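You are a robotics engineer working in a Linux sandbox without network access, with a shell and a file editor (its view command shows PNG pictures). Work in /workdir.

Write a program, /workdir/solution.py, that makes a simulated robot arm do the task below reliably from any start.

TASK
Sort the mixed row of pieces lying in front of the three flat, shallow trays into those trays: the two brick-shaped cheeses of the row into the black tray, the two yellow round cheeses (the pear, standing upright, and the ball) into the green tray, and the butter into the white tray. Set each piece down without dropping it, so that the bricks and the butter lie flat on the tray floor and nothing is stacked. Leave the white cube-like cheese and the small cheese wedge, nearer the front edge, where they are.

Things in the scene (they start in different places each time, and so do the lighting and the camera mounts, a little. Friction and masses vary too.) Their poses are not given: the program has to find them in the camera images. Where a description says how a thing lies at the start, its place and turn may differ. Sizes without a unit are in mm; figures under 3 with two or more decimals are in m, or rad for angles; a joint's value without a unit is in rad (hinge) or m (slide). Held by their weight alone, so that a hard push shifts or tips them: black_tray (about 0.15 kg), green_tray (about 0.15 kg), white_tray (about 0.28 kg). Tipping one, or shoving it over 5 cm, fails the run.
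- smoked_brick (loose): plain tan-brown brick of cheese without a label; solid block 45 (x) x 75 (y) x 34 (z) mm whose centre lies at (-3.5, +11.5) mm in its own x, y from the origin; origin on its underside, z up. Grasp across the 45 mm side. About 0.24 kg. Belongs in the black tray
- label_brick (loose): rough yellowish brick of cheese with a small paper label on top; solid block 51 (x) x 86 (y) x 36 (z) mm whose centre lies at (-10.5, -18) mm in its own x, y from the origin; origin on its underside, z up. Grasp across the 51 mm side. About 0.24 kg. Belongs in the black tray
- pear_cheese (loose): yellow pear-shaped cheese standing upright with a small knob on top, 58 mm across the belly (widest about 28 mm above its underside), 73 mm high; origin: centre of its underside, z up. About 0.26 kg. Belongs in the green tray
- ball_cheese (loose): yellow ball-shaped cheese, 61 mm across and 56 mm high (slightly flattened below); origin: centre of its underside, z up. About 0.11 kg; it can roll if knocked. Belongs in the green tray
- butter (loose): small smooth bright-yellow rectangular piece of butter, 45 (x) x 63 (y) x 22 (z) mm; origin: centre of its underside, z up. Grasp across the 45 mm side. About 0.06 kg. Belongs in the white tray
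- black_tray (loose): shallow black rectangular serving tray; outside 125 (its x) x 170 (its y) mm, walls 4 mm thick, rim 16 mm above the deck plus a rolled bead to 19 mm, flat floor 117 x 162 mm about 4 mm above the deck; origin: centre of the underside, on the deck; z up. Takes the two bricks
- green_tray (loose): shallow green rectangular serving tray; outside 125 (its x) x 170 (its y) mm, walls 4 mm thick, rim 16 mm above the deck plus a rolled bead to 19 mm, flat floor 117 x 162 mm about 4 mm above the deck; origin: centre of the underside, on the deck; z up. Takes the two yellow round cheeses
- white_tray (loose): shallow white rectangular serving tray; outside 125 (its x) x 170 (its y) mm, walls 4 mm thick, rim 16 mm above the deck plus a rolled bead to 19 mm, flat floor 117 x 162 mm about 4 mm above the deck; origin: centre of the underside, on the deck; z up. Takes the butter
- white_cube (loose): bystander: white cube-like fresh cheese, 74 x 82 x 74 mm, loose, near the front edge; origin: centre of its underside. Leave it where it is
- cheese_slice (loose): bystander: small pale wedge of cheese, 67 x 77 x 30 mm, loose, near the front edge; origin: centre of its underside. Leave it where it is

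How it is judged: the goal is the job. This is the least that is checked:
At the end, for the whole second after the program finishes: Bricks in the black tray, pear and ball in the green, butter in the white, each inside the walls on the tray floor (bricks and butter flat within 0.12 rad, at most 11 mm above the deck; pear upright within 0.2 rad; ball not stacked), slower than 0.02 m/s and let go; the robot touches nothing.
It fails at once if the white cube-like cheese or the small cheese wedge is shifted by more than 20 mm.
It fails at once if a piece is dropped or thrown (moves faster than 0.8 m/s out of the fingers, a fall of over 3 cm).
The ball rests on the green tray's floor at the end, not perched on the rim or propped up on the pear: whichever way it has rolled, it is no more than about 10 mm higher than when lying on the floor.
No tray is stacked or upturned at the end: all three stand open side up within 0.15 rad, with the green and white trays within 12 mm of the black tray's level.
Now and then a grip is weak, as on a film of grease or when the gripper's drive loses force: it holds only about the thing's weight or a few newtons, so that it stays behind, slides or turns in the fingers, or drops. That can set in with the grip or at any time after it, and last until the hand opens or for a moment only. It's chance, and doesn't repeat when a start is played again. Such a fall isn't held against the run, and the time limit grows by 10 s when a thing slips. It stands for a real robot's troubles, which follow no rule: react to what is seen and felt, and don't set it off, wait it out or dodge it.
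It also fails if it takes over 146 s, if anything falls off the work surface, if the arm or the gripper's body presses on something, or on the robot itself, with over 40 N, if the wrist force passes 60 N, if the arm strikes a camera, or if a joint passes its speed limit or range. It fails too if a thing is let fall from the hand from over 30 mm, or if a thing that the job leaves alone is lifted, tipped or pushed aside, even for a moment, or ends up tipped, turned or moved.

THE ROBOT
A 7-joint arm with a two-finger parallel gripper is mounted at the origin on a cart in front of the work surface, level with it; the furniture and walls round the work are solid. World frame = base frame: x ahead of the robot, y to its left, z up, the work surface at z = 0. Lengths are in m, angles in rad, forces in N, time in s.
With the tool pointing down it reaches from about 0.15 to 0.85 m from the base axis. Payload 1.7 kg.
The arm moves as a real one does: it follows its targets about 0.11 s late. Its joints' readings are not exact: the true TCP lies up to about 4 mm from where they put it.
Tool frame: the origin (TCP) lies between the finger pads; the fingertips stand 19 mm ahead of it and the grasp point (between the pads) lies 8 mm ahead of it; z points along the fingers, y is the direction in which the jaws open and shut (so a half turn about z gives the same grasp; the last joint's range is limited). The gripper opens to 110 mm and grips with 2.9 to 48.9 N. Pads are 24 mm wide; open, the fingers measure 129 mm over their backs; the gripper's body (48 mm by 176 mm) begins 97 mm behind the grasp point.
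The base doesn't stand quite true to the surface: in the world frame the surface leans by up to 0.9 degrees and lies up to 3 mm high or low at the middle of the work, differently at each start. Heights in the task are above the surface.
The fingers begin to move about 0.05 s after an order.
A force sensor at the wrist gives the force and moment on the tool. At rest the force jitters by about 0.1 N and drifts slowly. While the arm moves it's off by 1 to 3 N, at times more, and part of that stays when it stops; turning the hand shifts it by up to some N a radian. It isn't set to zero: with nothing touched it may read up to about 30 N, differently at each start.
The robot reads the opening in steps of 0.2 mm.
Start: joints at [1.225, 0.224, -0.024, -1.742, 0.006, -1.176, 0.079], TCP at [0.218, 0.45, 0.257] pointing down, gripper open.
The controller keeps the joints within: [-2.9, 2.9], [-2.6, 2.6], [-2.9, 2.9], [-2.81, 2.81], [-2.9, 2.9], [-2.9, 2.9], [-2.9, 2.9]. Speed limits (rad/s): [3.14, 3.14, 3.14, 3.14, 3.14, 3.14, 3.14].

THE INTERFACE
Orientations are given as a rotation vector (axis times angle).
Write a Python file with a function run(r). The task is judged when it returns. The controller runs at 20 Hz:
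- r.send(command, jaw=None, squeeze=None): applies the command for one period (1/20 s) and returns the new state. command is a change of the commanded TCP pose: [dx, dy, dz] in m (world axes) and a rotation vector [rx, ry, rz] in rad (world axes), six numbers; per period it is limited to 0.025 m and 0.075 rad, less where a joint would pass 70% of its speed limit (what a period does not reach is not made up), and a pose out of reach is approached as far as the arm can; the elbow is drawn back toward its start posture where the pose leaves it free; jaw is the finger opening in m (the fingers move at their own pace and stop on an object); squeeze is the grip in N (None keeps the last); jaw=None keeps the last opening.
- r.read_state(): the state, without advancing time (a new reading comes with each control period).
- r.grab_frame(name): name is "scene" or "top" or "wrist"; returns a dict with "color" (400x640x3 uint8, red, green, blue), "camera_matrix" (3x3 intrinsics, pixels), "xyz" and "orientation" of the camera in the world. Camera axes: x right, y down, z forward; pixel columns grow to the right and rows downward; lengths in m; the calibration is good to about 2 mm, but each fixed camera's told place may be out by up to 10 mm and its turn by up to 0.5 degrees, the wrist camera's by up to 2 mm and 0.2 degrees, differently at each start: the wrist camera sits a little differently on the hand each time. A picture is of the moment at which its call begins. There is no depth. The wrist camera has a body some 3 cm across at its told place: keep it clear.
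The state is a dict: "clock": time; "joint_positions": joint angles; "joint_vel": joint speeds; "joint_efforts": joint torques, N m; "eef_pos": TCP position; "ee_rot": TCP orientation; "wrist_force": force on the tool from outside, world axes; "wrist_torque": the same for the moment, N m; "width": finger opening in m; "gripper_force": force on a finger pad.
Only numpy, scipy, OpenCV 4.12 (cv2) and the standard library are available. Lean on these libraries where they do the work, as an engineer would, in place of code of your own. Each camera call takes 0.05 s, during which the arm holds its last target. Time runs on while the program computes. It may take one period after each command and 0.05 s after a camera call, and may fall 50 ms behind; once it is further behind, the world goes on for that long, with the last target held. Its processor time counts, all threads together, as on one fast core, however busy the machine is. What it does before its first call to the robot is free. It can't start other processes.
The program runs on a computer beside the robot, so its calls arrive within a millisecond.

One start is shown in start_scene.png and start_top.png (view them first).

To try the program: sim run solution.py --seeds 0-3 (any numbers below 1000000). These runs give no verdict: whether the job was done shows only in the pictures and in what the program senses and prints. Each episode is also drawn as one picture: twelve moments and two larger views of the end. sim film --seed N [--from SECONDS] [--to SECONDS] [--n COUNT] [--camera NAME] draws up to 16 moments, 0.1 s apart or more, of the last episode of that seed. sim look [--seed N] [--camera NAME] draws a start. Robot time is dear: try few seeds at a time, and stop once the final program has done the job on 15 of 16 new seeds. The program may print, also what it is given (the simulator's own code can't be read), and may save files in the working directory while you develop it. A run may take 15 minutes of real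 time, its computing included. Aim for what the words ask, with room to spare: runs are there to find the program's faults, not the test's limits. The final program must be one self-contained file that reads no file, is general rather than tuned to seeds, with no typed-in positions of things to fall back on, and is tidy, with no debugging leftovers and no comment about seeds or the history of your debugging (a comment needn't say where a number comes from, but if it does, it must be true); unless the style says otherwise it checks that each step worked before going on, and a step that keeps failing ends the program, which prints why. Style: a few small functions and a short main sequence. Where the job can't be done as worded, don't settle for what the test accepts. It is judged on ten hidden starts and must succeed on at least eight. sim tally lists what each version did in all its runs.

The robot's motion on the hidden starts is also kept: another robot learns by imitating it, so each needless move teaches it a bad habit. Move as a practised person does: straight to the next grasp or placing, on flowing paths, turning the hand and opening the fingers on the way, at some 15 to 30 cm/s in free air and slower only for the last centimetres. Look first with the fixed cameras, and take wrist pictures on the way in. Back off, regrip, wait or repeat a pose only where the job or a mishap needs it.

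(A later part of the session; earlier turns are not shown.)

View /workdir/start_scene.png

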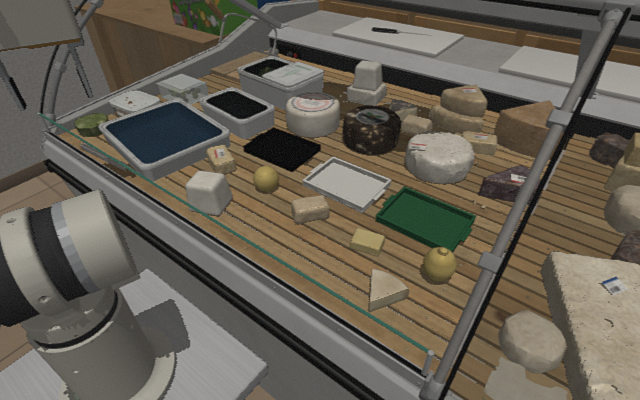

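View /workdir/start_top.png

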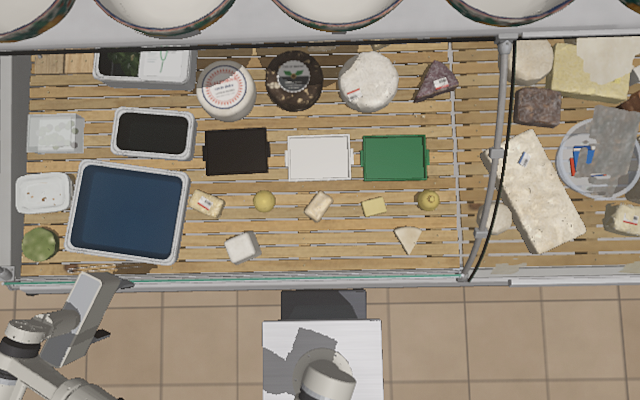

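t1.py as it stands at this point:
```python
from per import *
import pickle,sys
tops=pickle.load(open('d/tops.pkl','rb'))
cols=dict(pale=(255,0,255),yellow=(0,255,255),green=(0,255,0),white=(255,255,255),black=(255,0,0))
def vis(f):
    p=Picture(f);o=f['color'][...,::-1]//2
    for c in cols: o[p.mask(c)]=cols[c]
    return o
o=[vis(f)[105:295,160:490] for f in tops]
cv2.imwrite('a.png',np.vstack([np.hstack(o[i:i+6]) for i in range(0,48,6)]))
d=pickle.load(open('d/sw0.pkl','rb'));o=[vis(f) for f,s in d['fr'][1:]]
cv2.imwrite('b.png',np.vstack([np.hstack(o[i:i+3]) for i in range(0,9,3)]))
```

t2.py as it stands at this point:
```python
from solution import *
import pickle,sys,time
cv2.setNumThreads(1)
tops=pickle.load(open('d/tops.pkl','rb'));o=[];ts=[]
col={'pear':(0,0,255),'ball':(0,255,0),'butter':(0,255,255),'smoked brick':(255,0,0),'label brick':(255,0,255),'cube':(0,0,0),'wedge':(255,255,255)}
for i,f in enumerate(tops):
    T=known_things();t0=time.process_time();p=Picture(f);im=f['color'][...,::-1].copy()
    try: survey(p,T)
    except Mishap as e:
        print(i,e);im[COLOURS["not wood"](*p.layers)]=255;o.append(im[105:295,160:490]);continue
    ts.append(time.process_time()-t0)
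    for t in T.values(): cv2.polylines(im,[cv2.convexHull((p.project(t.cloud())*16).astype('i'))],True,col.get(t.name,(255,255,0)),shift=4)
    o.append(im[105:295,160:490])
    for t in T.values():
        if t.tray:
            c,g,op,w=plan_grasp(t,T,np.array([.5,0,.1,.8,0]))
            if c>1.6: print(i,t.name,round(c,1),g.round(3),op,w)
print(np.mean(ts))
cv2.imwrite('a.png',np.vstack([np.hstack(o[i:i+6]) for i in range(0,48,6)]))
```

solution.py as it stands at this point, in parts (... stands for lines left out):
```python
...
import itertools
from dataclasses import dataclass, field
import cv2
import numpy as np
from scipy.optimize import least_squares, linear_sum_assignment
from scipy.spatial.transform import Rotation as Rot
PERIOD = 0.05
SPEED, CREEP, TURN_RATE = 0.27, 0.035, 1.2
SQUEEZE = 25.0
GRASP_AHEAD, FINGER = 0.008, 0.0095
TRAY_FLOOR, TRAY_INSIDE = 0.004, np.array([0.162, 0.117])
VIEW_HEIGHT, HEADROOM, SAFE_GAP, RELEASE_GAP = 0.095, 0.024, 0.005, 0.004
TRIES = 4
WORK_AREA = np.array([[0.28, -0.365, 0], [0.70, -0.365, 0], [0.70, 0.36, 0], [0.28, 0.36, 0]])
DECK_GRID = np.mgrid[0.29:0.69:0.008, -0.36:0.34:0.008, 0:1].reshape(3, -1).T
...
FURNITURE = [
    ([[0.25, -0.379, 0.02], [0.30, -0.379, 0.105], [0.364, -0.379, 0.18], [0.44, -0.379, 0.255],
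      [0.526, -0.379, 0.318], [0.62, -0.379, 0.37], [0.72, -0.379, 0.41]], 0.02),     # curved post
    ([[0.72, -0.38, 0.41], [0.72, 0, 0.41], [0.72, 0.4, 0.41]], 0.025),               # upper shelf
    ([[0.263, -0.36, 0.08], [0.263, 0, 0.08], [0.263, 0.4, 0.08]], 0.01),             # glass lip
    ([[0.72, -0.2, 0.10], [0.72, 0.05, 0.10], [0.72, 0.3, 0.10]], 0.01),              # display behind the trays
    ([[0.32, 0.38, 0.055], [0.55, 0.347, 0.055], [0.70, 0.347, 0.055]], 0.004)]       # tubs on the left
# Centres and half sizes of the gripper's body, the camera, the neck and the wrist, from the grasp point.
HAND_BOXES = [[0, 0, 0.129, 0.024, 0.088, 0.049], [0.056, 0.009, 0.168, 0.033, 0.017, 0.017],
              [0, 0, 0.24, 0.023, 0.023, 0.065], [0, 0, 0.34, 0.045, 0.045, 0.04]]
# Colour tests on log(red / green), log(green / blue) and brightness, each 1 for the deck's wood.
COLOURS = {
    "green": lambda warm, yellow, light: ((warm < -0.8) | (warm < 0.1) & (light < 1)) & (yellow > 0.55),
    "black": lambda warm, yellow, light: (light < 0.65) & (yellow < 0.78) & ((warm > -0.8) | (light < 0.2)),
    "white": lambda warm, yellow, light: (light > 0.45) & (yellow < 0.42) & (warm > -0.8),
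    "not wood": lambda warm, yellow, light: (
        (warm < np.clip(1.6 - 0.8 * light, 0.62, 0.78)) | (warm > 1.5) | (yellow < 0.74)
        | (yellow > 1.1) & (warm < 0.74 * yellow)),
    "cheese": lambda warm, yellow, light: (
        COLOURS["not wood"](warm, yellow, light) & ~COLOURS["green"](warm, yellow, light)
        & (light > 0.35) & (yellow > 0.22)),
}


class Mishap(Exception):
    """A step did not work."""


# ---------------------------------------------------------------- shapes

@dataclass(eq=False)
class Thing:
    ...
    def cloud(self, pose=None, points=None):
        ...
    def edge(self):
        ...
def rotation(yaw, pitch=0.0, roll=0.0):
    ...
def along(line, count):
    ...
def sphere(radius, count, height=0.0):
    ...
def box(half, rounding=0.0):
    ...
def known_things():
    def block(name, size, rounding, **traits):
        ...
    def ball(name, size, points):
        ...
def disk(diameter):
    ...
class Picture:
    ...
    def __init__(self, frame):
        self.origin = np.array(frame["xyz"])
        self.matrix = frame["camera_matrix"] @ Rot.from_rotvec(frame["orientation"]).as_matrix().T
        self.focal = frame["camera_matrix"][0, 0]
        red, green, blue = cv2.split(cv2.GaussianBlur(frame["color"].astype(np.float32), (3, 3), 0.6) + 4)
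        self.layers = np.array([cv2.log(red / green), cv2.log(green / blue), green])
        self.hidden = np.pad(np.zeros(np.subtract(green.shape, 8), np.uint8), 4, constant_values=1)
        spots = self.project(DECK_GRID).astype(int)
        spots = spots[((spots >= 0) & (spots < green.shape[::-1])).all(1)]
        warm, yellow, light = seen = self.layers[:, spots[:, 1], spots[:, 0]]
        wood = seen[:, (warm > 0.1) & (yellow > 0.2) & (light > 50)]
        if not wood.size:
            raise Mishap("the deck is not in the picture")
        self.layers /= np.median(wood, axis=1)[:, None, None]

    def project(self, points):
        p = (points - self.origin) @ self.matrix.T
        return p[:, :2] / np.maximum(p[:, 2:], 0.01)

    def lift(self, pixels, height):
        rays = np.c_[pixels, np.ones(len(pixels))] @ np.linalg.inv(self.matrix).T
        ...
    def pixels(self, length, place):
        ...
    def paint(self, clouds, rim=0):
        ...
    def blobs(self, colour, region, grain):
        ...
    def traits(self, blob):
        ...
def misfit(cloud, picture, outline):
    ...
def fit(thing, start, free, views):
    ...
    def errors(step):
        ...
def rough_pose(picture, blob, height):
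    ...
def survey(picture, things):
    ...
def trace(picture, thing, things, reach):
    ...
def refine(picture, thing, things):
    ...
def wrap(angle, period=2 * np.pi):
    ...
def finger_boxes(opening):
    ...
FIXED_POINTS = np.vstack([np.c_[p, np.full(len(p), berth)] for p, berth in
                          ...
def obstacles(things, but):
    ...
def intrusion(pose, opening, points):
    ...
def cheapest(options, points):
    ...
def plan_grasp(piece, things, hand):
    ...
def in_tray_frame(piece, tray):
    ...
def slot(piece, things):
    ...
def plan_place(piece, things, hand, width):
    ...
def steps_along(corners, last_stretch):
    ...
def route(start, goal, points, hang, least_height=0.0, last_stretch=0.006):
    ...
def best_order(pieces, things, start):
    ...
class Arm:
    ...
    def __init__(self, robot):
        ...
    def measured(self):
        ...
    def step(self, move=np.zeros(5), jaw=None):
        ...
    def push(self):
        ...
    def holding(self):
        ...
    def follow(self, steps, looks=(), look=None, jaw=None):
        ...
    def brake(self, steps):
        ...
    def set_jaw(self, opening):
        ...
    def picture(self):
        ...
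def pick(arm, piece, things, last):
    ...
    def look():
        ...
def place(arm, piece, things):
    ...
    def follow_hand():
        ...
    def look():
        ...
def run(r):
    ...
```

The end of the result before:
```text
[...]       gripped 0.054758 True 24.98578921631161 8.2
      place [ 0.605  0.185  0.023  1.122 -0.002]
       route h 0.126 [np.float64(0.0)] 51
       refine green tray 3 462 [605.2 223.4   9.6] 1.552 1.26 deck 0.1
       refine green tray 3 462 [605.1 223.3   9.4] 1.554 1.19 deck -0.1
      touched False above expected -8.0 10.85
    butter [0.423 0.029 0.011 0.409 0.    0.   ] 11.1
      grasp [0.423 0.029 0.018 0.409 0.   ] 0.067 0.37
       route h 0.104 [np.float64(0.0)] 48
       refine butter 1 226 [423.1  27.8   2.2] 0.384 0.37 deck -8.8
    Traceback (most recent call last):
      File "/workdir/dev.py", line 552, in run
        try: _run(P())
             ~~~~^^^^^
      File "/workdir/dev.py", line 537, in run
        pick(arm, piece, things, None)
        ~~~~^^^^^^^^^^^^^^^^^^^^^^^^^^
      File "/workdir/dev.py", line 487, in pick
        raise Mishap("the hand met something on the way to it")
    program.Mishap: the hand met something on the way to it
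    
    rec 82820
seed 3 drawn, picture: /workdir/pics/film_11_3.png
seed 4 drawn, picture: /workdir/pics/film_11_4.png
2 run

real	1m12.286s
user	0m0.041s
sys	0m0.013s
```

```bash
cd /workdir; cat > rp.py <<'E'
import pickle,sys,io,contextlib,numpy as np,cv2,solution as S
def replay(k):
    rec=pickle.load(open(f'd/rec{k}.pkl','rb'));st=iter(rec['st']);fr=iter(rec['fr']);ims=[]
    class P:
        def read_state(s): return rec['st'][0][2]
        def send(s,*a,**k): return next(st)[2]
        def grab_frame(s,n):
            f=next(fr)[1];ims.append(f['color'][...,::-1].copy());return f
    tr,rf=S.trace,S.refine
    def trace(p,t,*a):
        o=tr(p,t,*a);ims[-1][p.hidden>0]//=2
        if o is not None: ims[-1][o[:,1],o[:,0]]=(0,0,255)
        return o
    def refine(p,t,*a):
        ok=rf(p,t,*a);cv2.polylines(ims[-1],[cv2.convexHull((p.project(t.cloud())*16).astype('i'))],True,(255,255,0),shift=4);return ok
    S.trace,S.refine=trace,refine
    try:
        with contextlib.redirect_stdout(io.StringIO()): S.run(P())
    except Exception as e: print(repr(e))
    S.trace,S.refine=tr,rf
    return ims[1:]
def sheet(o,name,n=4):
    o=[i[:330,70:570] for i in o];o+=[o[0]*0]*(-len(o)%n);cv2.imwrite(name,np.vstack([np.hstack(o[i:i+n]) for i in range(0,len(o),n)]))
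if __name__=='__main__':
    for k,n in zip(sys.argv[1:],'ab'): sheet(replay(k),n+'.png')
E
cat > fl.py <<'E'
import pickle,sys,numpy as np
rec=pickle.load(open(f'd/rec{sys.argv[1]}.pkl','rb'));f0=rec['st'][0][2]['wrist_force']
for a,b in zip(sys.argv[2::2],sys.argv[3::2]):
  print()
  for c,j,s in rec['st']:
    if float(a)<=s['clock']<=float(b): print(round(s['clock'],2),(c[:3]*1000).round(1),(s['eef_pos']*1000).round(1),(s['wrist_force']-f0).round(1),round(s['width']*1000,1),round(s['gripper_force'],1),j and round(j,3))
E
python3 rp.py 78169 82820; python3 fl.py 78169 2.2 3 4.9 5.5 10.6 11.3 13.4 14 21.7 24;python3 fl.py 82820 4.9 5.5 10.3 11 12.8 14
```

View /workdir/a.png

View /workdir/b.png

```text
Mishap('it slipped out of the fingers')
Mishap('the hand met something on the way to it')

2.2 [ 0.   0.  -4.2] [465.8 291.9  36.8] [ 0.1  0.5 -0.8] 67.1 0.0 0.067
2.25 [ 0.   0.  -2.7] [465.6 291.8  30.6] [ 0.5  0.2 -0.3] 67.1 0.0 0.067
2.3 [ 0.   0.  -1.6] [465.5 291.8  26.1] [ 0.9 -0.3 -0.7] 67.1 0.0 0.067
2.35 [ 0.   0.  -0.9] [465.5 291.8  23. ] [ 0.4  0.4 -0.5] 67.1 0.0 0.067
2.4 [ 0.   0.  -0.5] [465.6 291.8  21.1] [-0.2 -0.1  0.7] 67.1 0.0 0.067
2.45 [ 0.   0.  -0.3] [465.7 291.9  20.3] [-3.2 -1.1  9.6] 67.1 5.3 0.067
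2.5 [0.2 0.1 1.9] [465.7 291.9  20.2] [-3.7 -1.4 10.4] 66.9 5.3 None
2.55 [0. 0. 3.] [465.7 291.9  20.3] [-2.6 -1.2  4. ] 66.9 2.1 None
2.6 [0. 0. 0.] [465.9 292.   20.9] [ 0.1  0.  -0.8] 67.1 0.0 0.0
2.65 [0. 0. 0.] [465.6 291.8  21.9] [ 0.5  0.3 -0.6] 63.5 0.0 0.0
2.7 [0. 0. 0.] [465.5 291.7  22.6] [-0.2  0.1 -0.5] 57.1 0.0 0.0
2.75 [0. 0. 0.] [465.5 291.6  23. ] [-0.2  0.  -0.2] 49.5 0.0 0.0
2.8 [0. 0. 0.] [465.4 291.6  23.1] [-0.1 -0.5 -0.9] 45.1 24.9 0.0
2.85 [0. 0. 0.] [465.4 291.6  23.1] [ 0.2 -0.1 -0.7] 45.1 24.9 0.0
2.9 [0.  0.  0.1] [465.4 291.6  23.1] [ 0.2 -0.  -0.5] 45.1 24.9 None
2.95 [0.  0.  0.7] [465.4 291.6  23.2] [-0.1  0.1 -0.9] 45.1 24.9 None
3.0 [0.  0.  1.7] [465.4 291.6  23.4] [-0.3 -0.1 -0.9] 45.1 24.9 None

4.9 [ 0.   0.  -1.6] [593.1 211.5  38. ] [-0.4  0.3 -0.9] 45.1 24.9 None
4.95 [ 0.   0.  -1.5] [593.3 211.5  36.6] [-0.7  0.2 -0.6] 45.1 24.9 None
5.0 [ 0.   0.  -1.3] [593.5 211.4  35.2] [-0.1 -0.1 -1. ] 45.1 24.9 None
5.05 [ 0.   0.  -1.1] [593.5 211.4  33.8] [ 0.2 -0.3 -0.9] 45.1 24.9 None
5.1 [ 0.   0.  -0.8] [593.4 211.3  32.4] [ 0.1 -0.5 -0.6] 45.1 24.9 None
5.15 [ 0.   0.  -0.5] [593.4 211.3  31.2] [ 0.2 -0.  -0.7] 45.1 24.9 None
5.2 [ 0.   0.  -0.3] [593.3 211.2  30.3] [-0.  -0.2 -0.9] 45.1 24.9 None
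5.25 [ 0.   0.  -0.1] [593.3 211.2  29.6] [ 0.1 -0.3 -0.7] 45.1 24.9 None
5.3 [ 0.  0. -0.] [593.3 211.2  29.3] [-0.   0.  -0.9] 45.1 24.9 None
5.35 [0. 0. 0.] [593.3 211.2  29.1] [ 0.4  0.2 -0.8] 45.1 24.9 0.053
5.4 [0. 0. 0.] [593.4 211.2  29.1] [0.1 0.1 0.1] 48.7 0.0 0.053
5.45 [0. 0. 0.] [593.4 211.2  29.1] [0.2 0.1 0.2] 51.6 0.0 0.053
5.5 [0. 0. 0.] [593.5 211.2  29. ] [-0.1  0.  -0.3] 52.7 0.0 0.053

10.6 [-0.4 -0.6 -8.1] [ 618.8 -183.1   82.4] [ 0.2 -0.6 -1.1] 57.9 25.0 None
10.65 [-0.3 -0.4 -6.9] [ 618.1 -183.3   73.7] [-1.4 -0.  -3. ] 57.9 25.0 None
10.7 [-0.1 -0.1 -5.6] [ 617.4 -183.7   65.3] [ 0.4 -0.1 -2. ] 57.9 25.0 None
10.75 [ 0.   0.  -4.2] [ 616.8 -184.1   58. ] [ 0.3  0.8 -2.9] 57.9 25.0 None
10.8 [ 0.  0. -3.] [ 616.4 -184.4   52.1] [-0.6  0.4 -2.1] 57.9 25.0 None
10.85 [ 0.   0.  -2.1] [ 616.3 -184.6   47.6] [ 0.7  0.5 -2.5] 57.9 25.0 None
10.9 [ 0.   0.  -1.7] [ 616.4 -184.8   44.5] [-0.3 -0.5 -2.1] 57.9 25.0 None
10.95 [ 0.   0.  -1.6] [ 616.6 -184.7   42.7] [-3.3  3.8 15.7] 57.9 25.0 None
11.0 [-0.1  0.6  4.4] [ 616.7 -184.7   42.6] [-4.7  4.2 20.8] 57.9 25.0 None
11.05 [0. 0. 0.] [ 616.9 -184.9   42.8] [-2.4  0.8  6.7] 57.9 25.0 0.066
11.1 [0. 0. 0.] [ 617.5 -185.    42.8] [ 0.5 -0.2  0.1] 61.4 0.0 0.066
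11.15 [0. 0. 0.] [ 617.4 -184.8   42.7] [ 0.2 -0.2 -0.1] 64.4 0.0 0.066
11.2 [0. 0. 0.] [ 617.2 -184.7   42.5] [0.1 0.3 0. ] 65.4 0.0 0.066
11.25 [0. 0. 0.] [ 617.1 -184.6   42.4] [-0.3  0.2 -0.1] 65.6 0.0 0.066
11.3 [0.  0.  0.1] [ 617.  -184.7   42.4] [-0.  -0.2 -0.4] 65.8 0.0 None

13.4 [ 0.  0. -0.] [ 469.2 -148.9   39.1] [ 0.  -0.1  0.1] 67.1 0.0 0.067
13.45 [0. 0. 0.] [ 469.2 -148.9   39. ] [ 0.  -0.  -0.2] 67.1 0.0 0.0
13.5 [0. 0. 0.] [ 469.2 -148.9   38.8] [ 0.2  0.1 -0.3] 63.5 0.0 0.0
13.55 [0. 0. 0.] [ 469.1 -148.9   38.7] [ 0.   0.  -0.2] 57.1 0.0 0.0
13.6 [0. 0. 0.] [ 468.8 -148.9   38.6] [-2.9  0.3 -0. ] 49.5 0.5 0.0
13.65 [0. 0. 0.] [ 468.8 -148.9   38.5] [-0.3  0.8  3.5] 45.6 24.9 0.0
13.7 [0. 0. 0.] [ 468.8 -149.    38.5] [-2.4  1.5  8.6] 45.6 25.0 0.0
13.75 [0.  0.  0.1] [ 468.8 -149.    38.5] [-2.7  1.7 11.1] 45.6 25.0 None
13.8 [0.  0.  0.5] [ 468.8 -148.9   38.5] [-3.   1.4  8.8] 45.6 25.0 None
13.85 [0. 0. 0.] [ 468.8 -148.9   38.5] [-2.2  0.9  5.9] 45.6 25.0 0.054
13.9 [0. 0. 0.] [ 468.8 -148.9   38.4] [-0.2  0.  -0.2] 49.1 0.0 0.054
13.95 [0. 0. 0.] [ 468.8 -148.9   38.3] [ 0.1  0.2 -0.1] 52.0 0.0 0.054
14.0 [0. 0. 0.] [ 468.7 -148.9   38.2] [-0.3  0.1  0.1] 53.1 0.0 0.054

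21.7 [0. 0. 0.] [ 488.2 -275.8   28.5] [0.3 0.1 0.1] 72.9 0.0 0.0
21.75 [0. 0. 0.] [ 488.2 -275.8   28.4] [-0.1  0.1  0.1] 69.6 0.0 0.0
21.8 [0. 0. 0.] [ 488.1 -275.7   28.3] [ 0.1 -0.3 -0.1] 63.1 0.0 0.0
21.85 [0. 0. 0.] [ 488.1 -275.7   28.1] [ 0.4 -0.1  0.1] 55.6 0.0 0.0
21.9 [0. 0. 0.] [ 488.1 -275.7   28.1] [0.2 0.6 3.2] 51.2 24.9 0.0
21.95 [0. 0. 0.] [ 488.1 -275.7   28. ] [-2.2  2.   7.4] 51.2 24.9 0.0
22.0 [0.  0.  0.1] [ 488.1 -275.7   28. ] [-2.   2.   7.5] 51.2 24.9 None
22.05 [0.  0.  0.6] [ 488.1 -275.7   28. ] [-1.6  1.6  6.2] 51.2 24.9 None
22.1 [0.  0.  1.6] [ 488.1 -275.7   28. ] [ 0.  -0.  -0.3] 51.0 20.5 None
22.15 [0.  0.  3.1] [ 488.1 -275.6   28.2] [ 0.5 -0.5 -2.2] 51.0 17.4 None
22.2 [0.  0.  4.8] [ 487.6 -275.3   29.4] [ 0.4  0.1 -2.5] 51.0 17.1 None
22.25 [0.  0.  6.5] [ 486.7 -274.9   31.9] [-0.4  0.4 -2.3] 51.0 17.1 None
22.3 [0.  0.  7.9] [ 486.1 -274.6   36.3] [-1.1  0.  -2.1] 51.0 17.1 None
22.35 [0.  0.  8.9] [ 486.1 -274.7   42.7] [-1.5  1.7 -1.8] 51.0 17.1 None
22.4 [0.  0.  9.4] [ 486.4 -274.8   50.7] [-1.5  0.7 -2.2] 50.6 17.0 None
22.45 [0.1 0.2 9.4] [ 487.4 -275.4   60. ] [ 0.2 -1.   1.1] 35.9 0.0 None
22.5 [0.3 0.6 6.7] [ 487.7 -275.5   69.5] [-0.6 -0.1  1. ] 19.9 0.0 None
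22.55 [0.5 1.  4. ] [ 488.  -275.7   78.5] [ 0.8 -0.7  1.3] 7.1 0.0 None
22.6 [0.4 1.  1.6] [ 488.6 -275.5   85.7] [ 0.3 -0.6  2. ] 2.5 0.0 None

4.9 [-0.  -0.  -4.2] [606.2 262.8  57.3] [ 0.5  0.4 -1.8] 57.7 25.0 None
4.95 [ 0.  0. -3.] [605.8 262.6  51.1] [-0.9  0.8 -1.8] 57.7 25.0 None
5.0 [ 0.   0.  -2.2] [605.7 262.5  46.5] [-0.2  0.6 -1.5] 57.7 25.0 None
5.05 [ 0.   0.  -1.7] [605.9 262.4  43.3] [ 0.2  0.9 -2.1] 57.7 25.0 None
5.1 [ 0.   0.  -1.6] [606.2 262.4  41.1] [ 0.1  0.9 -1.7] 57.7 25.0 None
5.15 [ 0.   0.  -1.6] [606.5 262.5  39.5] [-0.2  1.2 -1.2] 57.7 25.0 None
5.2 [ 0.   0.  -1.5] [606.7 262.5  38.1] [-0.1  0.2 -1.4] 57.7 25.0 None
5.25 [ 0.   0.  -1.3] [606.8 262.6  37.3] [-4.   0.  14.8] 57.7 25.0 None
5.3 [0.5 0.5 4.7] [606.9 262.6  37.3] [-5.7 -0.4 17.3] 57.7 25.0 None
5.35 [0. 0. 0.] [607.  262.7  37.4] [-2.4 -0.4  7.9] 57.7 25.0 0.066
5.4 [0. 0. 0.] [607.1 262.8  37.3] [-0.4  0.2 -0.4] 61.2 0.0 0.066
5.45 [0. 0. 0.] [607.1 262.9  37.2] [-0.2  0.5 -0.6] 64.2 0.0 0.066
5.5 [0. 0. 0.] [607.  262.9  37.2] [0.1 0.2 0.1] 65.2 0.0 0.066

10.3 [ 0.   0.  -2.1] [604.2 184.9  48.1] [-0.2  0.4 -3.6] 54.5 25.0 None
10.35 [ 0.   0.  -1.7] [604.3 185.   44.8] [-0.   0.5 -3.9] 54.5 25.0 None
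10.4 [ 0.   0.  -1.6] [604.6 185.   42.6] [-0.3  1.1 -3. ] 54.5 25.0 None
10.45 [ 0.   0.  -1.6] [604.9 185.1  40.9] [-0.2  0.3 -2.9] 54.5 25.0 None
10.5 [ 0.   0.  -1.5] [605.1 185.1  39.4] [-0.7 -0.1 -3. ] 54.5 25.0 None
10.55 [ 0.   0.  -1.3] [605.2 185.1  38. ] [-0.3  0.3 -2.4] 54.5 25.0 None
10.6 [ 0.   0.  -1.1] [605.2 185.1  36.5] [ 0.  -0.1 -3. ] 54.5 25.0 None
10.65 [ 0.   0.  -0.8] [605.1 185.1  35.1] [-0.5 -0.1 -2.8] 54.5 25.0 None
10.7 [ 0.   0.  -0.5] [605.  185.1  33.9] [ 0.1  0.2 -2.7] 54.5 25.0 None
10.75 [ 0.   0.  -0.3] [604.9 185.1  32.9] [-0.1 -0.  -3.2] 54.5 25.0 None
10.8 [ 0.   0.  -0.1] [604.9 185.1  32.3] [ 0.  -0.1 -2.8] 54.5 25.0 None
10.85 [ 0.  0. -0.] [604.9 185.   31.9] [-0.2  0.6 -2.8] 54.5 25.0 None
10.9 [0. 0. 0.] [604.9 185.   31.7] [-0.4  0.4 -2.6] 54.5 25.0 0.063
10.95 [0. 0. 0.] [605.  185.   31.8] [0.1 0.4 0.5] 58.1 0.0 0.063
11.0 [0. 0. 0.] [605.1 185.   31.8] [0.3 0.4 0.1] 61.2 0.0 0.063

12.8 [-5.1 -4.3 -5. ] [442.7  46.3 111.1] [ 0.2  0.2 -0.1] 67.1 0.0 0.067
12.85 [-3.3 -2.8 -6.8] [435.7  40.3 108. ] [-1.   0.3  0.6] 67.1 0.0 0.067
12.95 [-1.7 -1.5 -8.8] [426.5  32.8  99.4] [-1.4 -0.5 -0.1] 67.1 0.0 0.067
13.0 [ -0.6  -0.8 -10.9] [425.4  31.3  95.1] [0.2 0.9 1.5] 67.1 0.0 0.067
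13.05 [ -0.   -0.4 -12.2] [425.6  29.8  88.3] [-0.2  0.5  2.3] 67.1 0.0 0.067
13.1 [  0.1  -0.3 -11.9] [425.3  28.9  78.7] [0.  1.2 0.6] 67.1 0.0 0.067
13.15 [  0.1  -0.2 -10.1] [424.8  28.4  67.4] [-0.  -0.3 -1. ] 67.1 0.0 0.067
13.2 [ 0.  -0.1 -7.8] [424.2  28.   55.8] [ 0.6  1.3 -1.3] 67.1 0.0 0.067
13.25 [ 0.   0.  -5.8] [423.6  27.7  45.3] [-0.4  1.3 -1. ] 67.1 0.0 0.067
13.3 [ 0.   0.  -4.1] [423.2  27.5  36.8] [-0.5  1.5 -0. ] 67.1 0.0 0.067
13.35 [ 0.   0.  -2.7] [423.   27.4  30.3] [-1.9  1.1  0.1] 67.1 0.0 0.067
13.4 [ 0.   0.  -1.6] [423.   27.4  25.7] [-0.7  0.9 -0.6] 67.1 0.0 0.067
13.45 [ 0.   0.  -0.9] [423.1  27.4  23.7] [-11.5   4.9  71.4] 67.1 35.3 0.067
13.5 [-0.  -0.4  5.7] [423.1  27.4  23.8] [-14.8   4.7  54.9] 67.1 27.5 None
```

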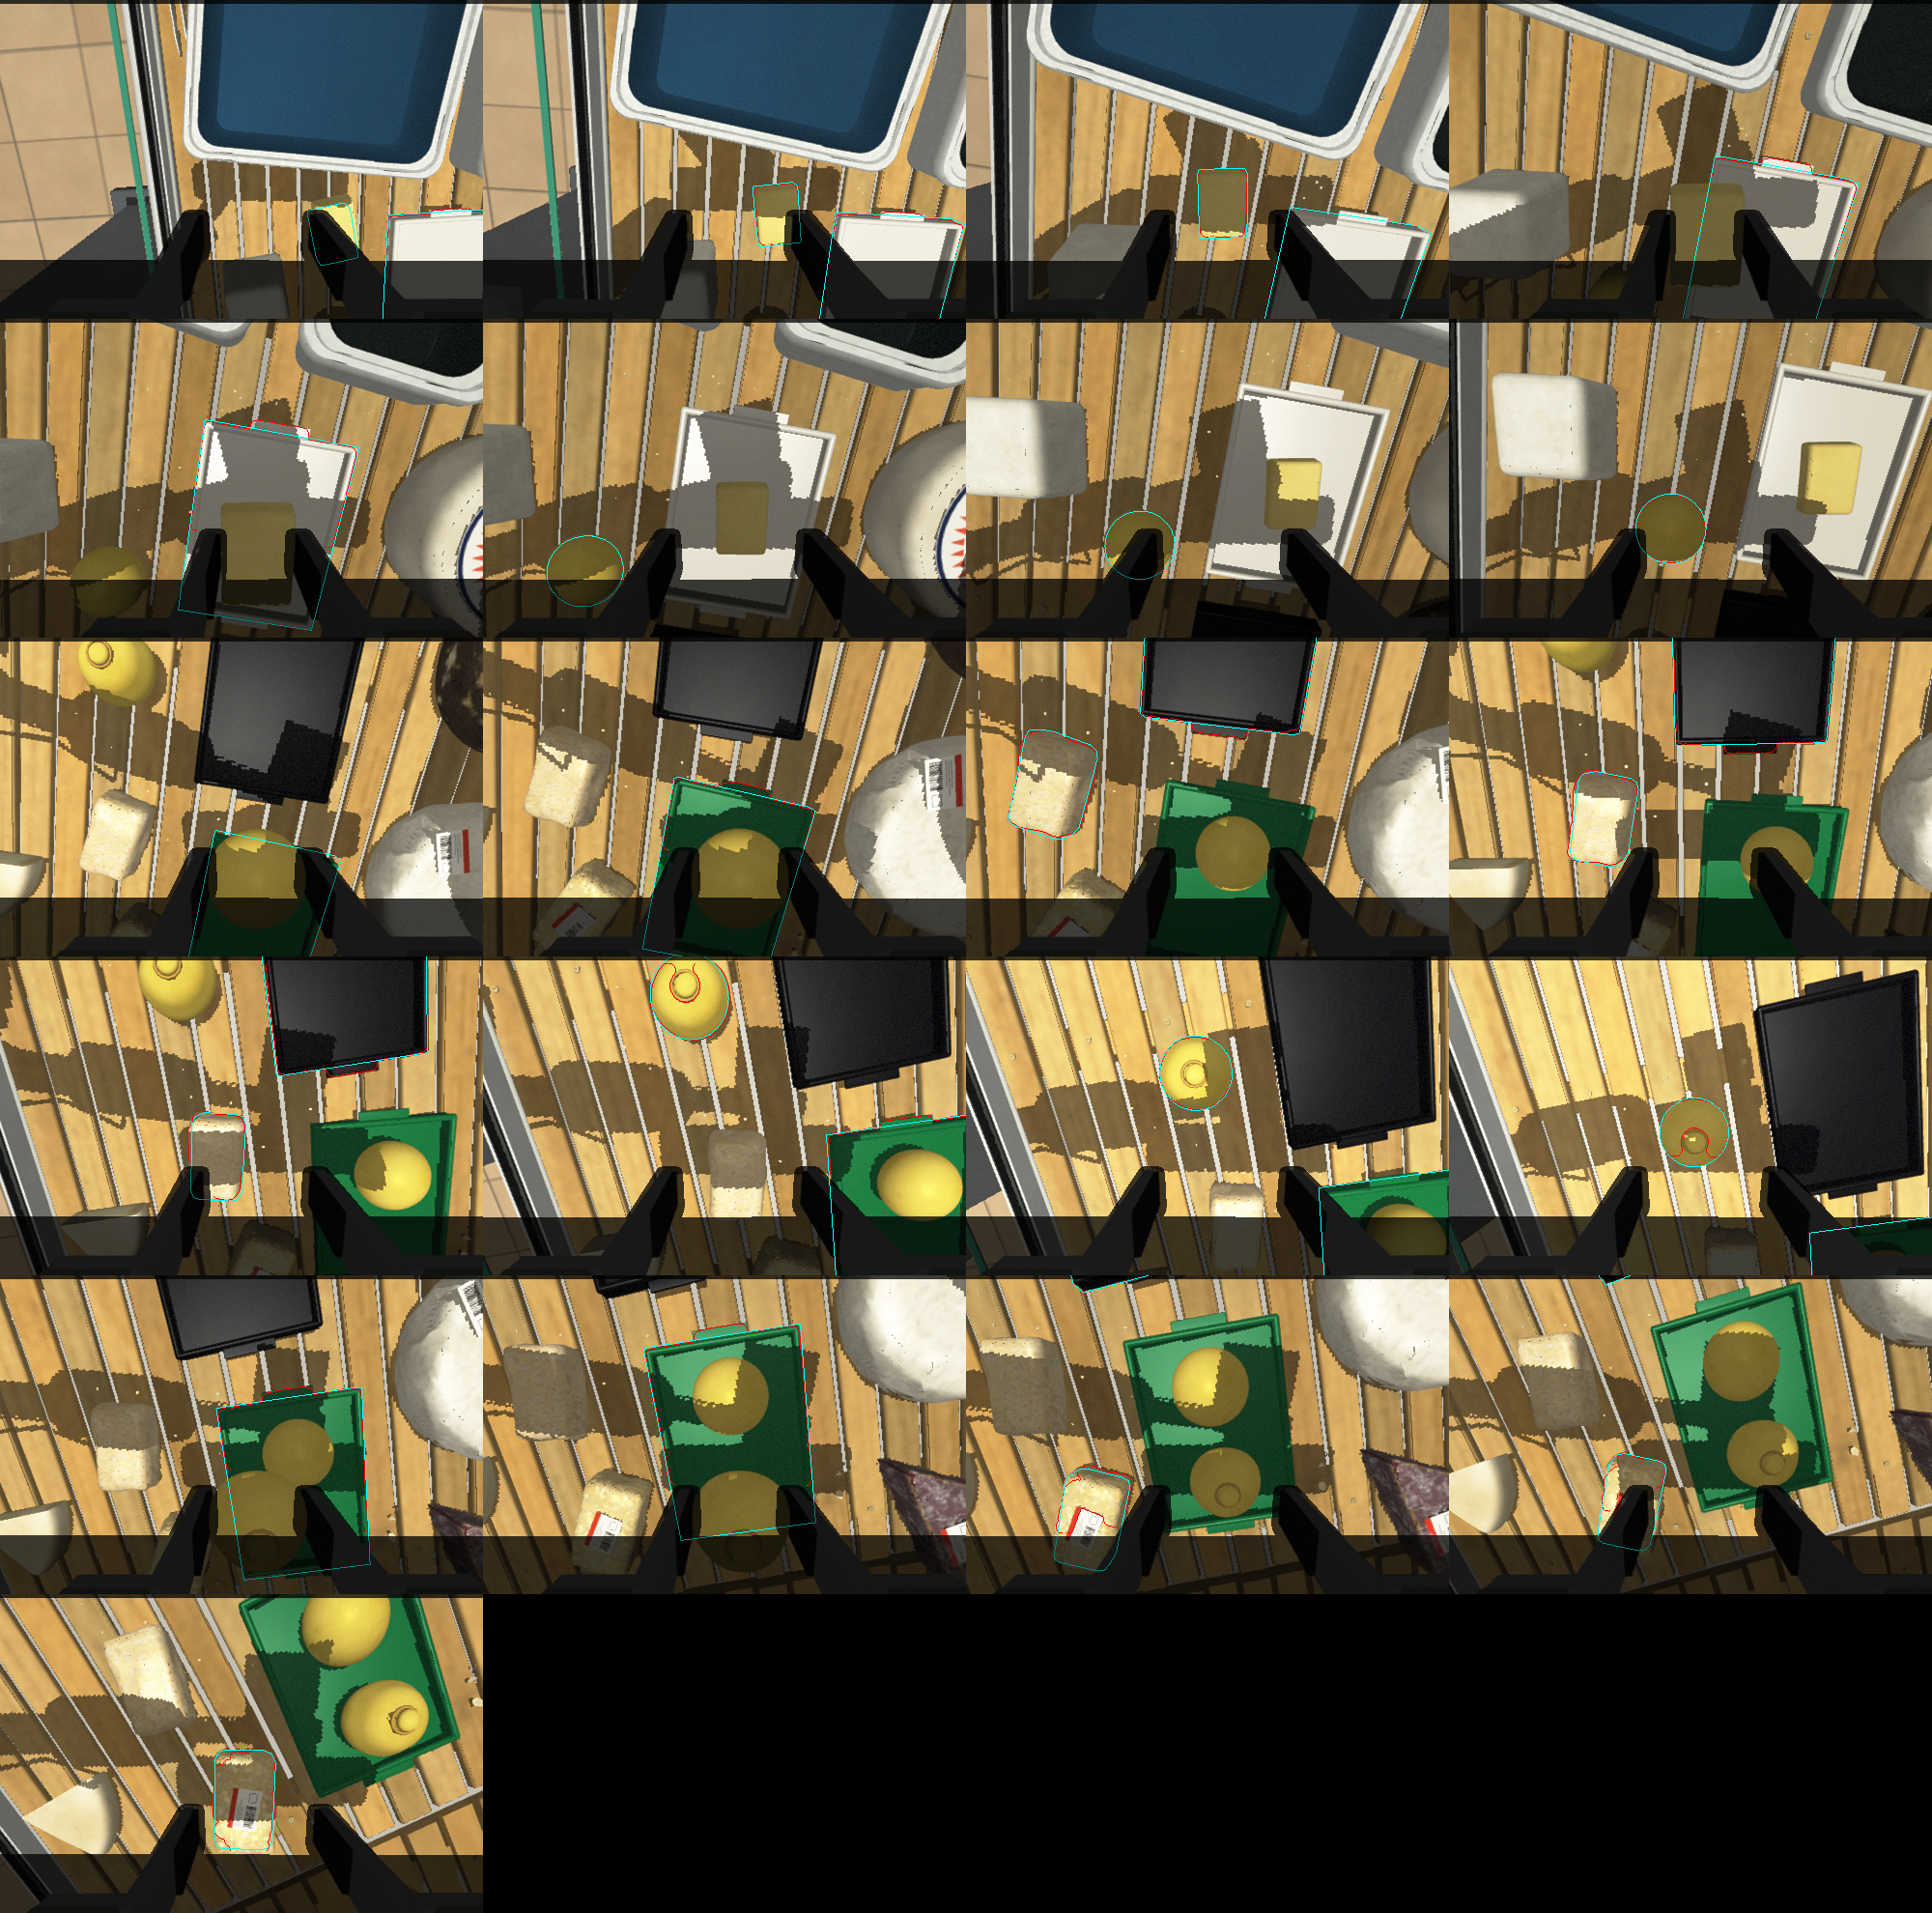

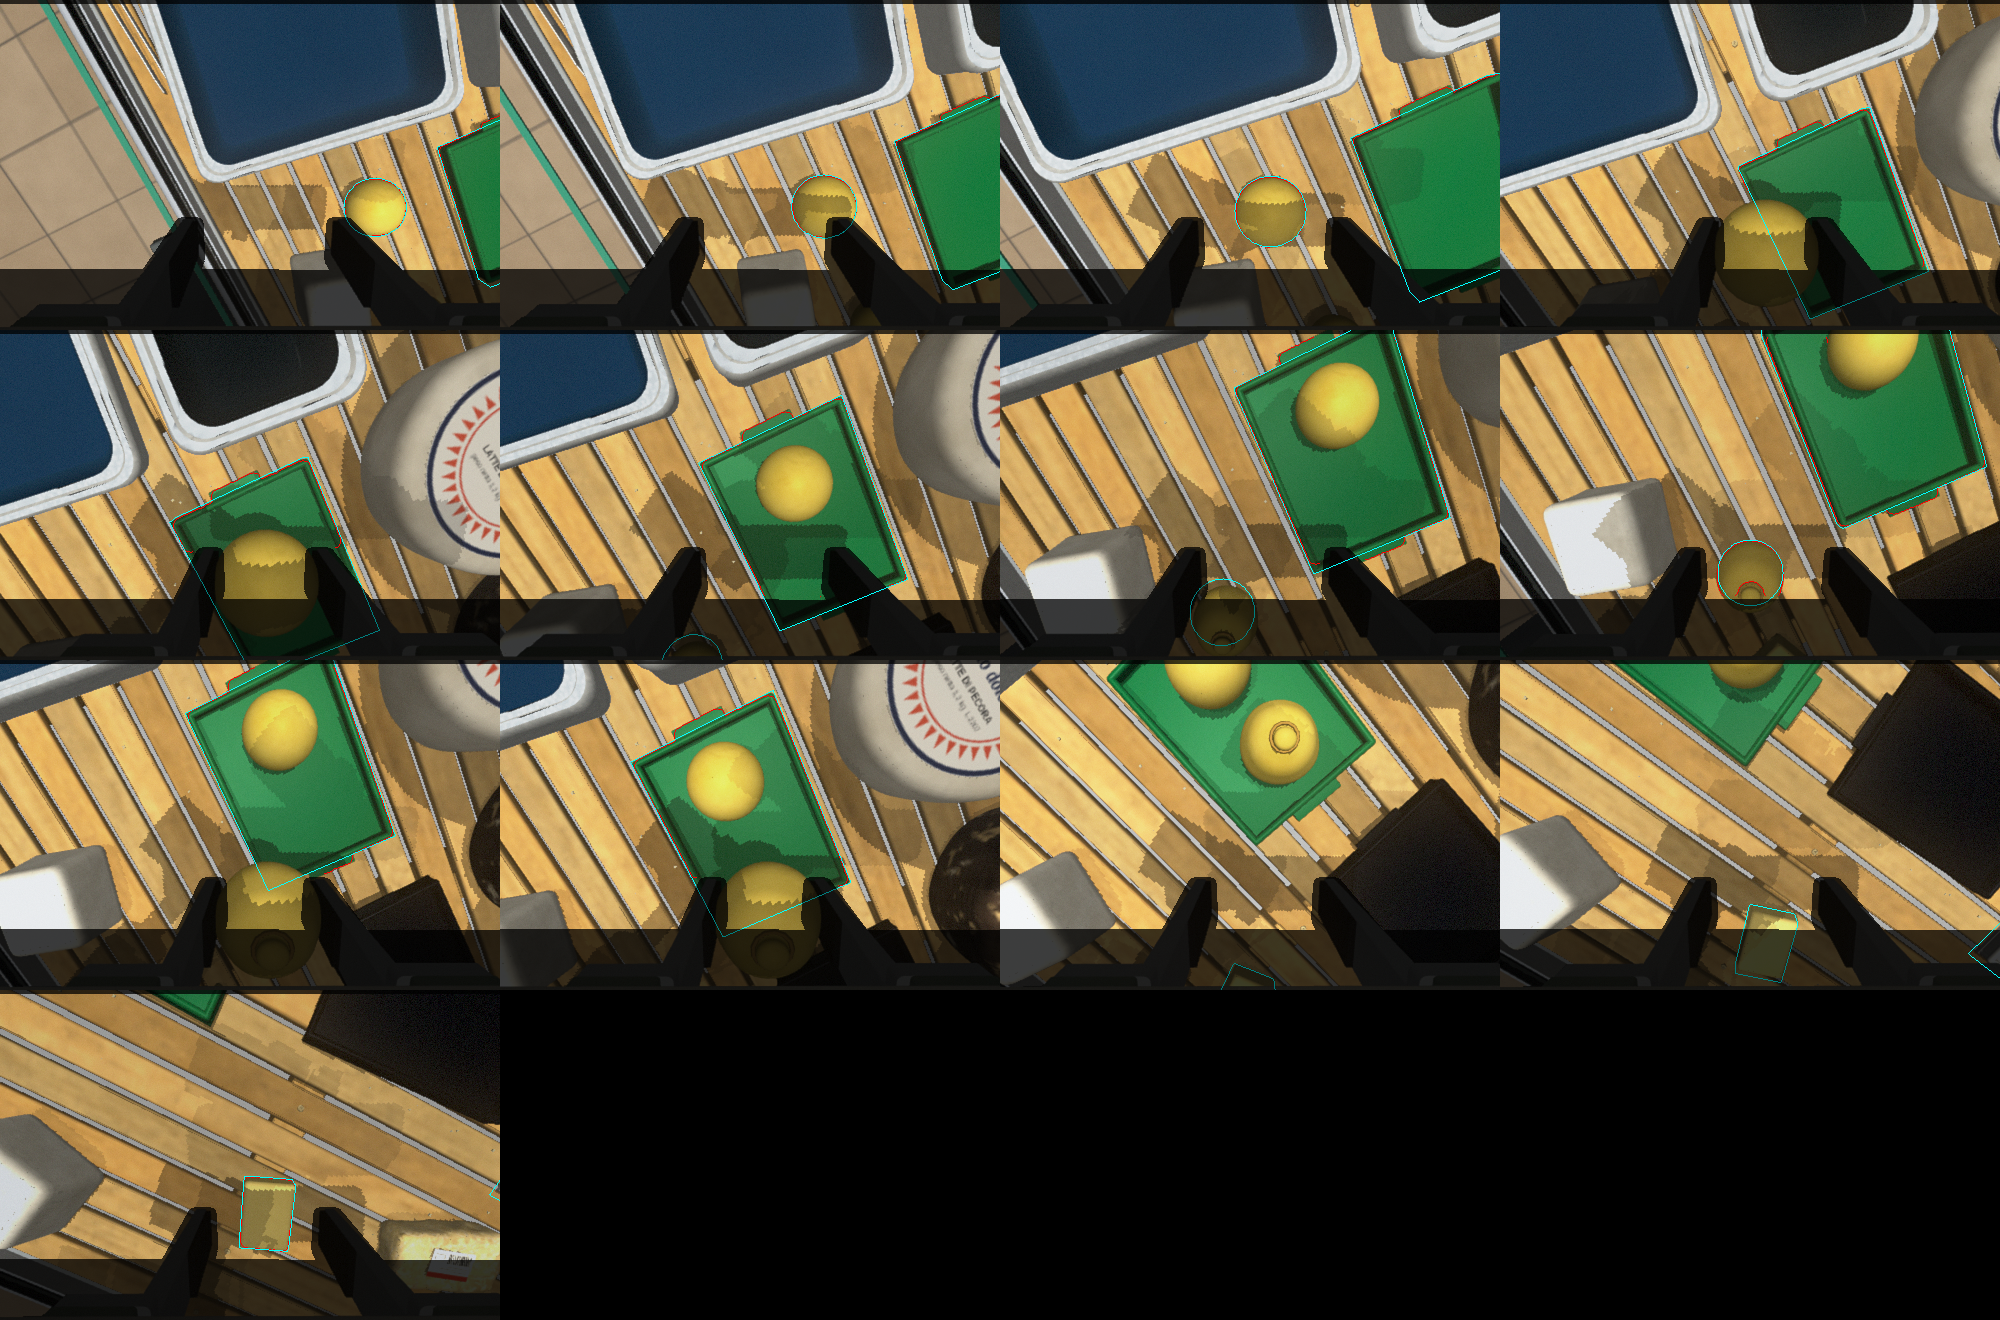

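```bash
cd /workdir; python3 - <<'E'
s=open('solution.py').read()
a=s.index('# Colour tests');b=s.index('class Mishap')
s=s[:a]+'''# Colour tests on log(red / green), log(green / blue) and brightness, each 1 for the deck's wood.
COLOURS = {
    "green": lambda warm, yellow, light: ((warm < -0.8) | (warm < 0.1) & (light < 0.9)) & (yellow > 0.55),
    "black": lambda warm, yellow, light: (light < 0.65) & (yellow < 0.78) & ((warm > -0.8) | (light < 0.2)),
    "white": lambda warm, yellow, light: (light > 0.4) & (yellow < 0.42) & (warm > -0.8),
    "not wood": lambda warm, yellow, light: (
        (warm < 0.78) | (warm > 1.5) | (yellow < 0.74) | (yellow > 1.1) & (warm < 0.74 * yellow) | (yellow > 1.4)),
    "cheese": lambda warm, yellow, light: (
        COLOURS["not wood"](warm, yellow, light) & ~COLOURS["green"](warm, yellow, light)
        & (light > 0.3) & (yellow > 0.2)),
}


'''+s[b:]
a=s.index('        warm, yellow, light = seen');b=s.index('    def project')
s=s[:a]+'''        warm, yellow, light = seen = self.layers[:, spots[:, 1], spots[:, 0]]
        wood = seen[:, (warm > 0.1) & (yellow > 0.2) & (light > 50)]
        if not wood.size:
            raise Mishap("the deck is not in the picture")
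        warm, yellow, light = np.percentile(wood[0], 65), np.median(wood[1]), np.median(wood[2])
        # Where red saturates, wood cannot look as warm as it is.
        possible = np.clip(np.log(max(red.max(), 215)) - 0.04 - cv2.log(green), 0.04, warm)
        self.layers /= np.array([possible, np.full_like(green, yellow), np.full_like(green, light)])

'''+s[b:]
open('solution.py','w').write(s)
E
cat > t1.py <<'E'
from solution import *
import pickle,sys
def vis(f):
    p=Picture(f);o=f['color'][...,::-1].copy();m=COLOURS['cheese'](*p.layers);o[m]=o[m]//2+np.array([127,0,127],'u1');return o[:330,70:570]
fr=[pickle.load(open(f'd/rec{k}.pkl','rb'))['fr'] for k in sys.argv[1:]]
o=[vis(f) for n,f,s in fr[0][3::2]+fr[1][2::3]][:16]
print([f['color'].max((0,1)) for n,f,s in fr[0][::8]+fr[1][::6]])
cv2.imwrite('b.png',np.vstack([np.hstack(o[i:i+4]) for i in range(0,16,4)]))
E
python3 t1.py 78169 82820; python3 t2.py
```

View /workdir/b.png

```text
[array([252, 243, 240], dtype=uint8), array([255, 254, 247], dtype=uint8), array([255, 255, 255], dtype=uint8), array([232, 231, 235], dtype=uint8), array([239, 237, 241], dtype=uint8), array([239, 241, 242], dtype=uint8)]
3 some of the cheeses are not to be seen
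8 some of the cheeses are not to be seen
10 some of the cheeses are not to be seen
11 smoked brick 6.6 [ 0.543  0.345  0.02  -0.014  0.   ] 0.087 0.075
12 butter 6.4 [ 0.456 -0.326  0.02   1.016  0.2  ] 0.08499999999999999 0.063
15 label brick 4.4 [ 0.486 -0.123  0.034  1.385  0.   ] 0.065 0.051
20 some of the cheeses are not to be seen
21 some of the cheeses are not to be seen
36 smoked brick 2.4 [ 0.463 -0.292  0.022 -0.961 -0.2  ] 0.067 0.045
40 some of the cheeses are not to be seen
42 some of the cheeses are not to be seen
0.10583678095121953
Traceback (most recent call last):
  File "/workdir/t1.py", line 8, in <module>
    cv2.imwrite('b.png',np.vstack([np.hstack(o[i:i+4]) for i in range(0,16,4)]))
                        ~~~~~~~~~^^^^^^^^^^^^^^^^^^^^^^^^^^^^^^^^^^^^^^^^^^^^^^
ValueError: all the input array dimensions except for the concatenation axis must match exactly, but along dimension 1, the array at index 0 has size 2000 and the array at index 3 has size 1000
```

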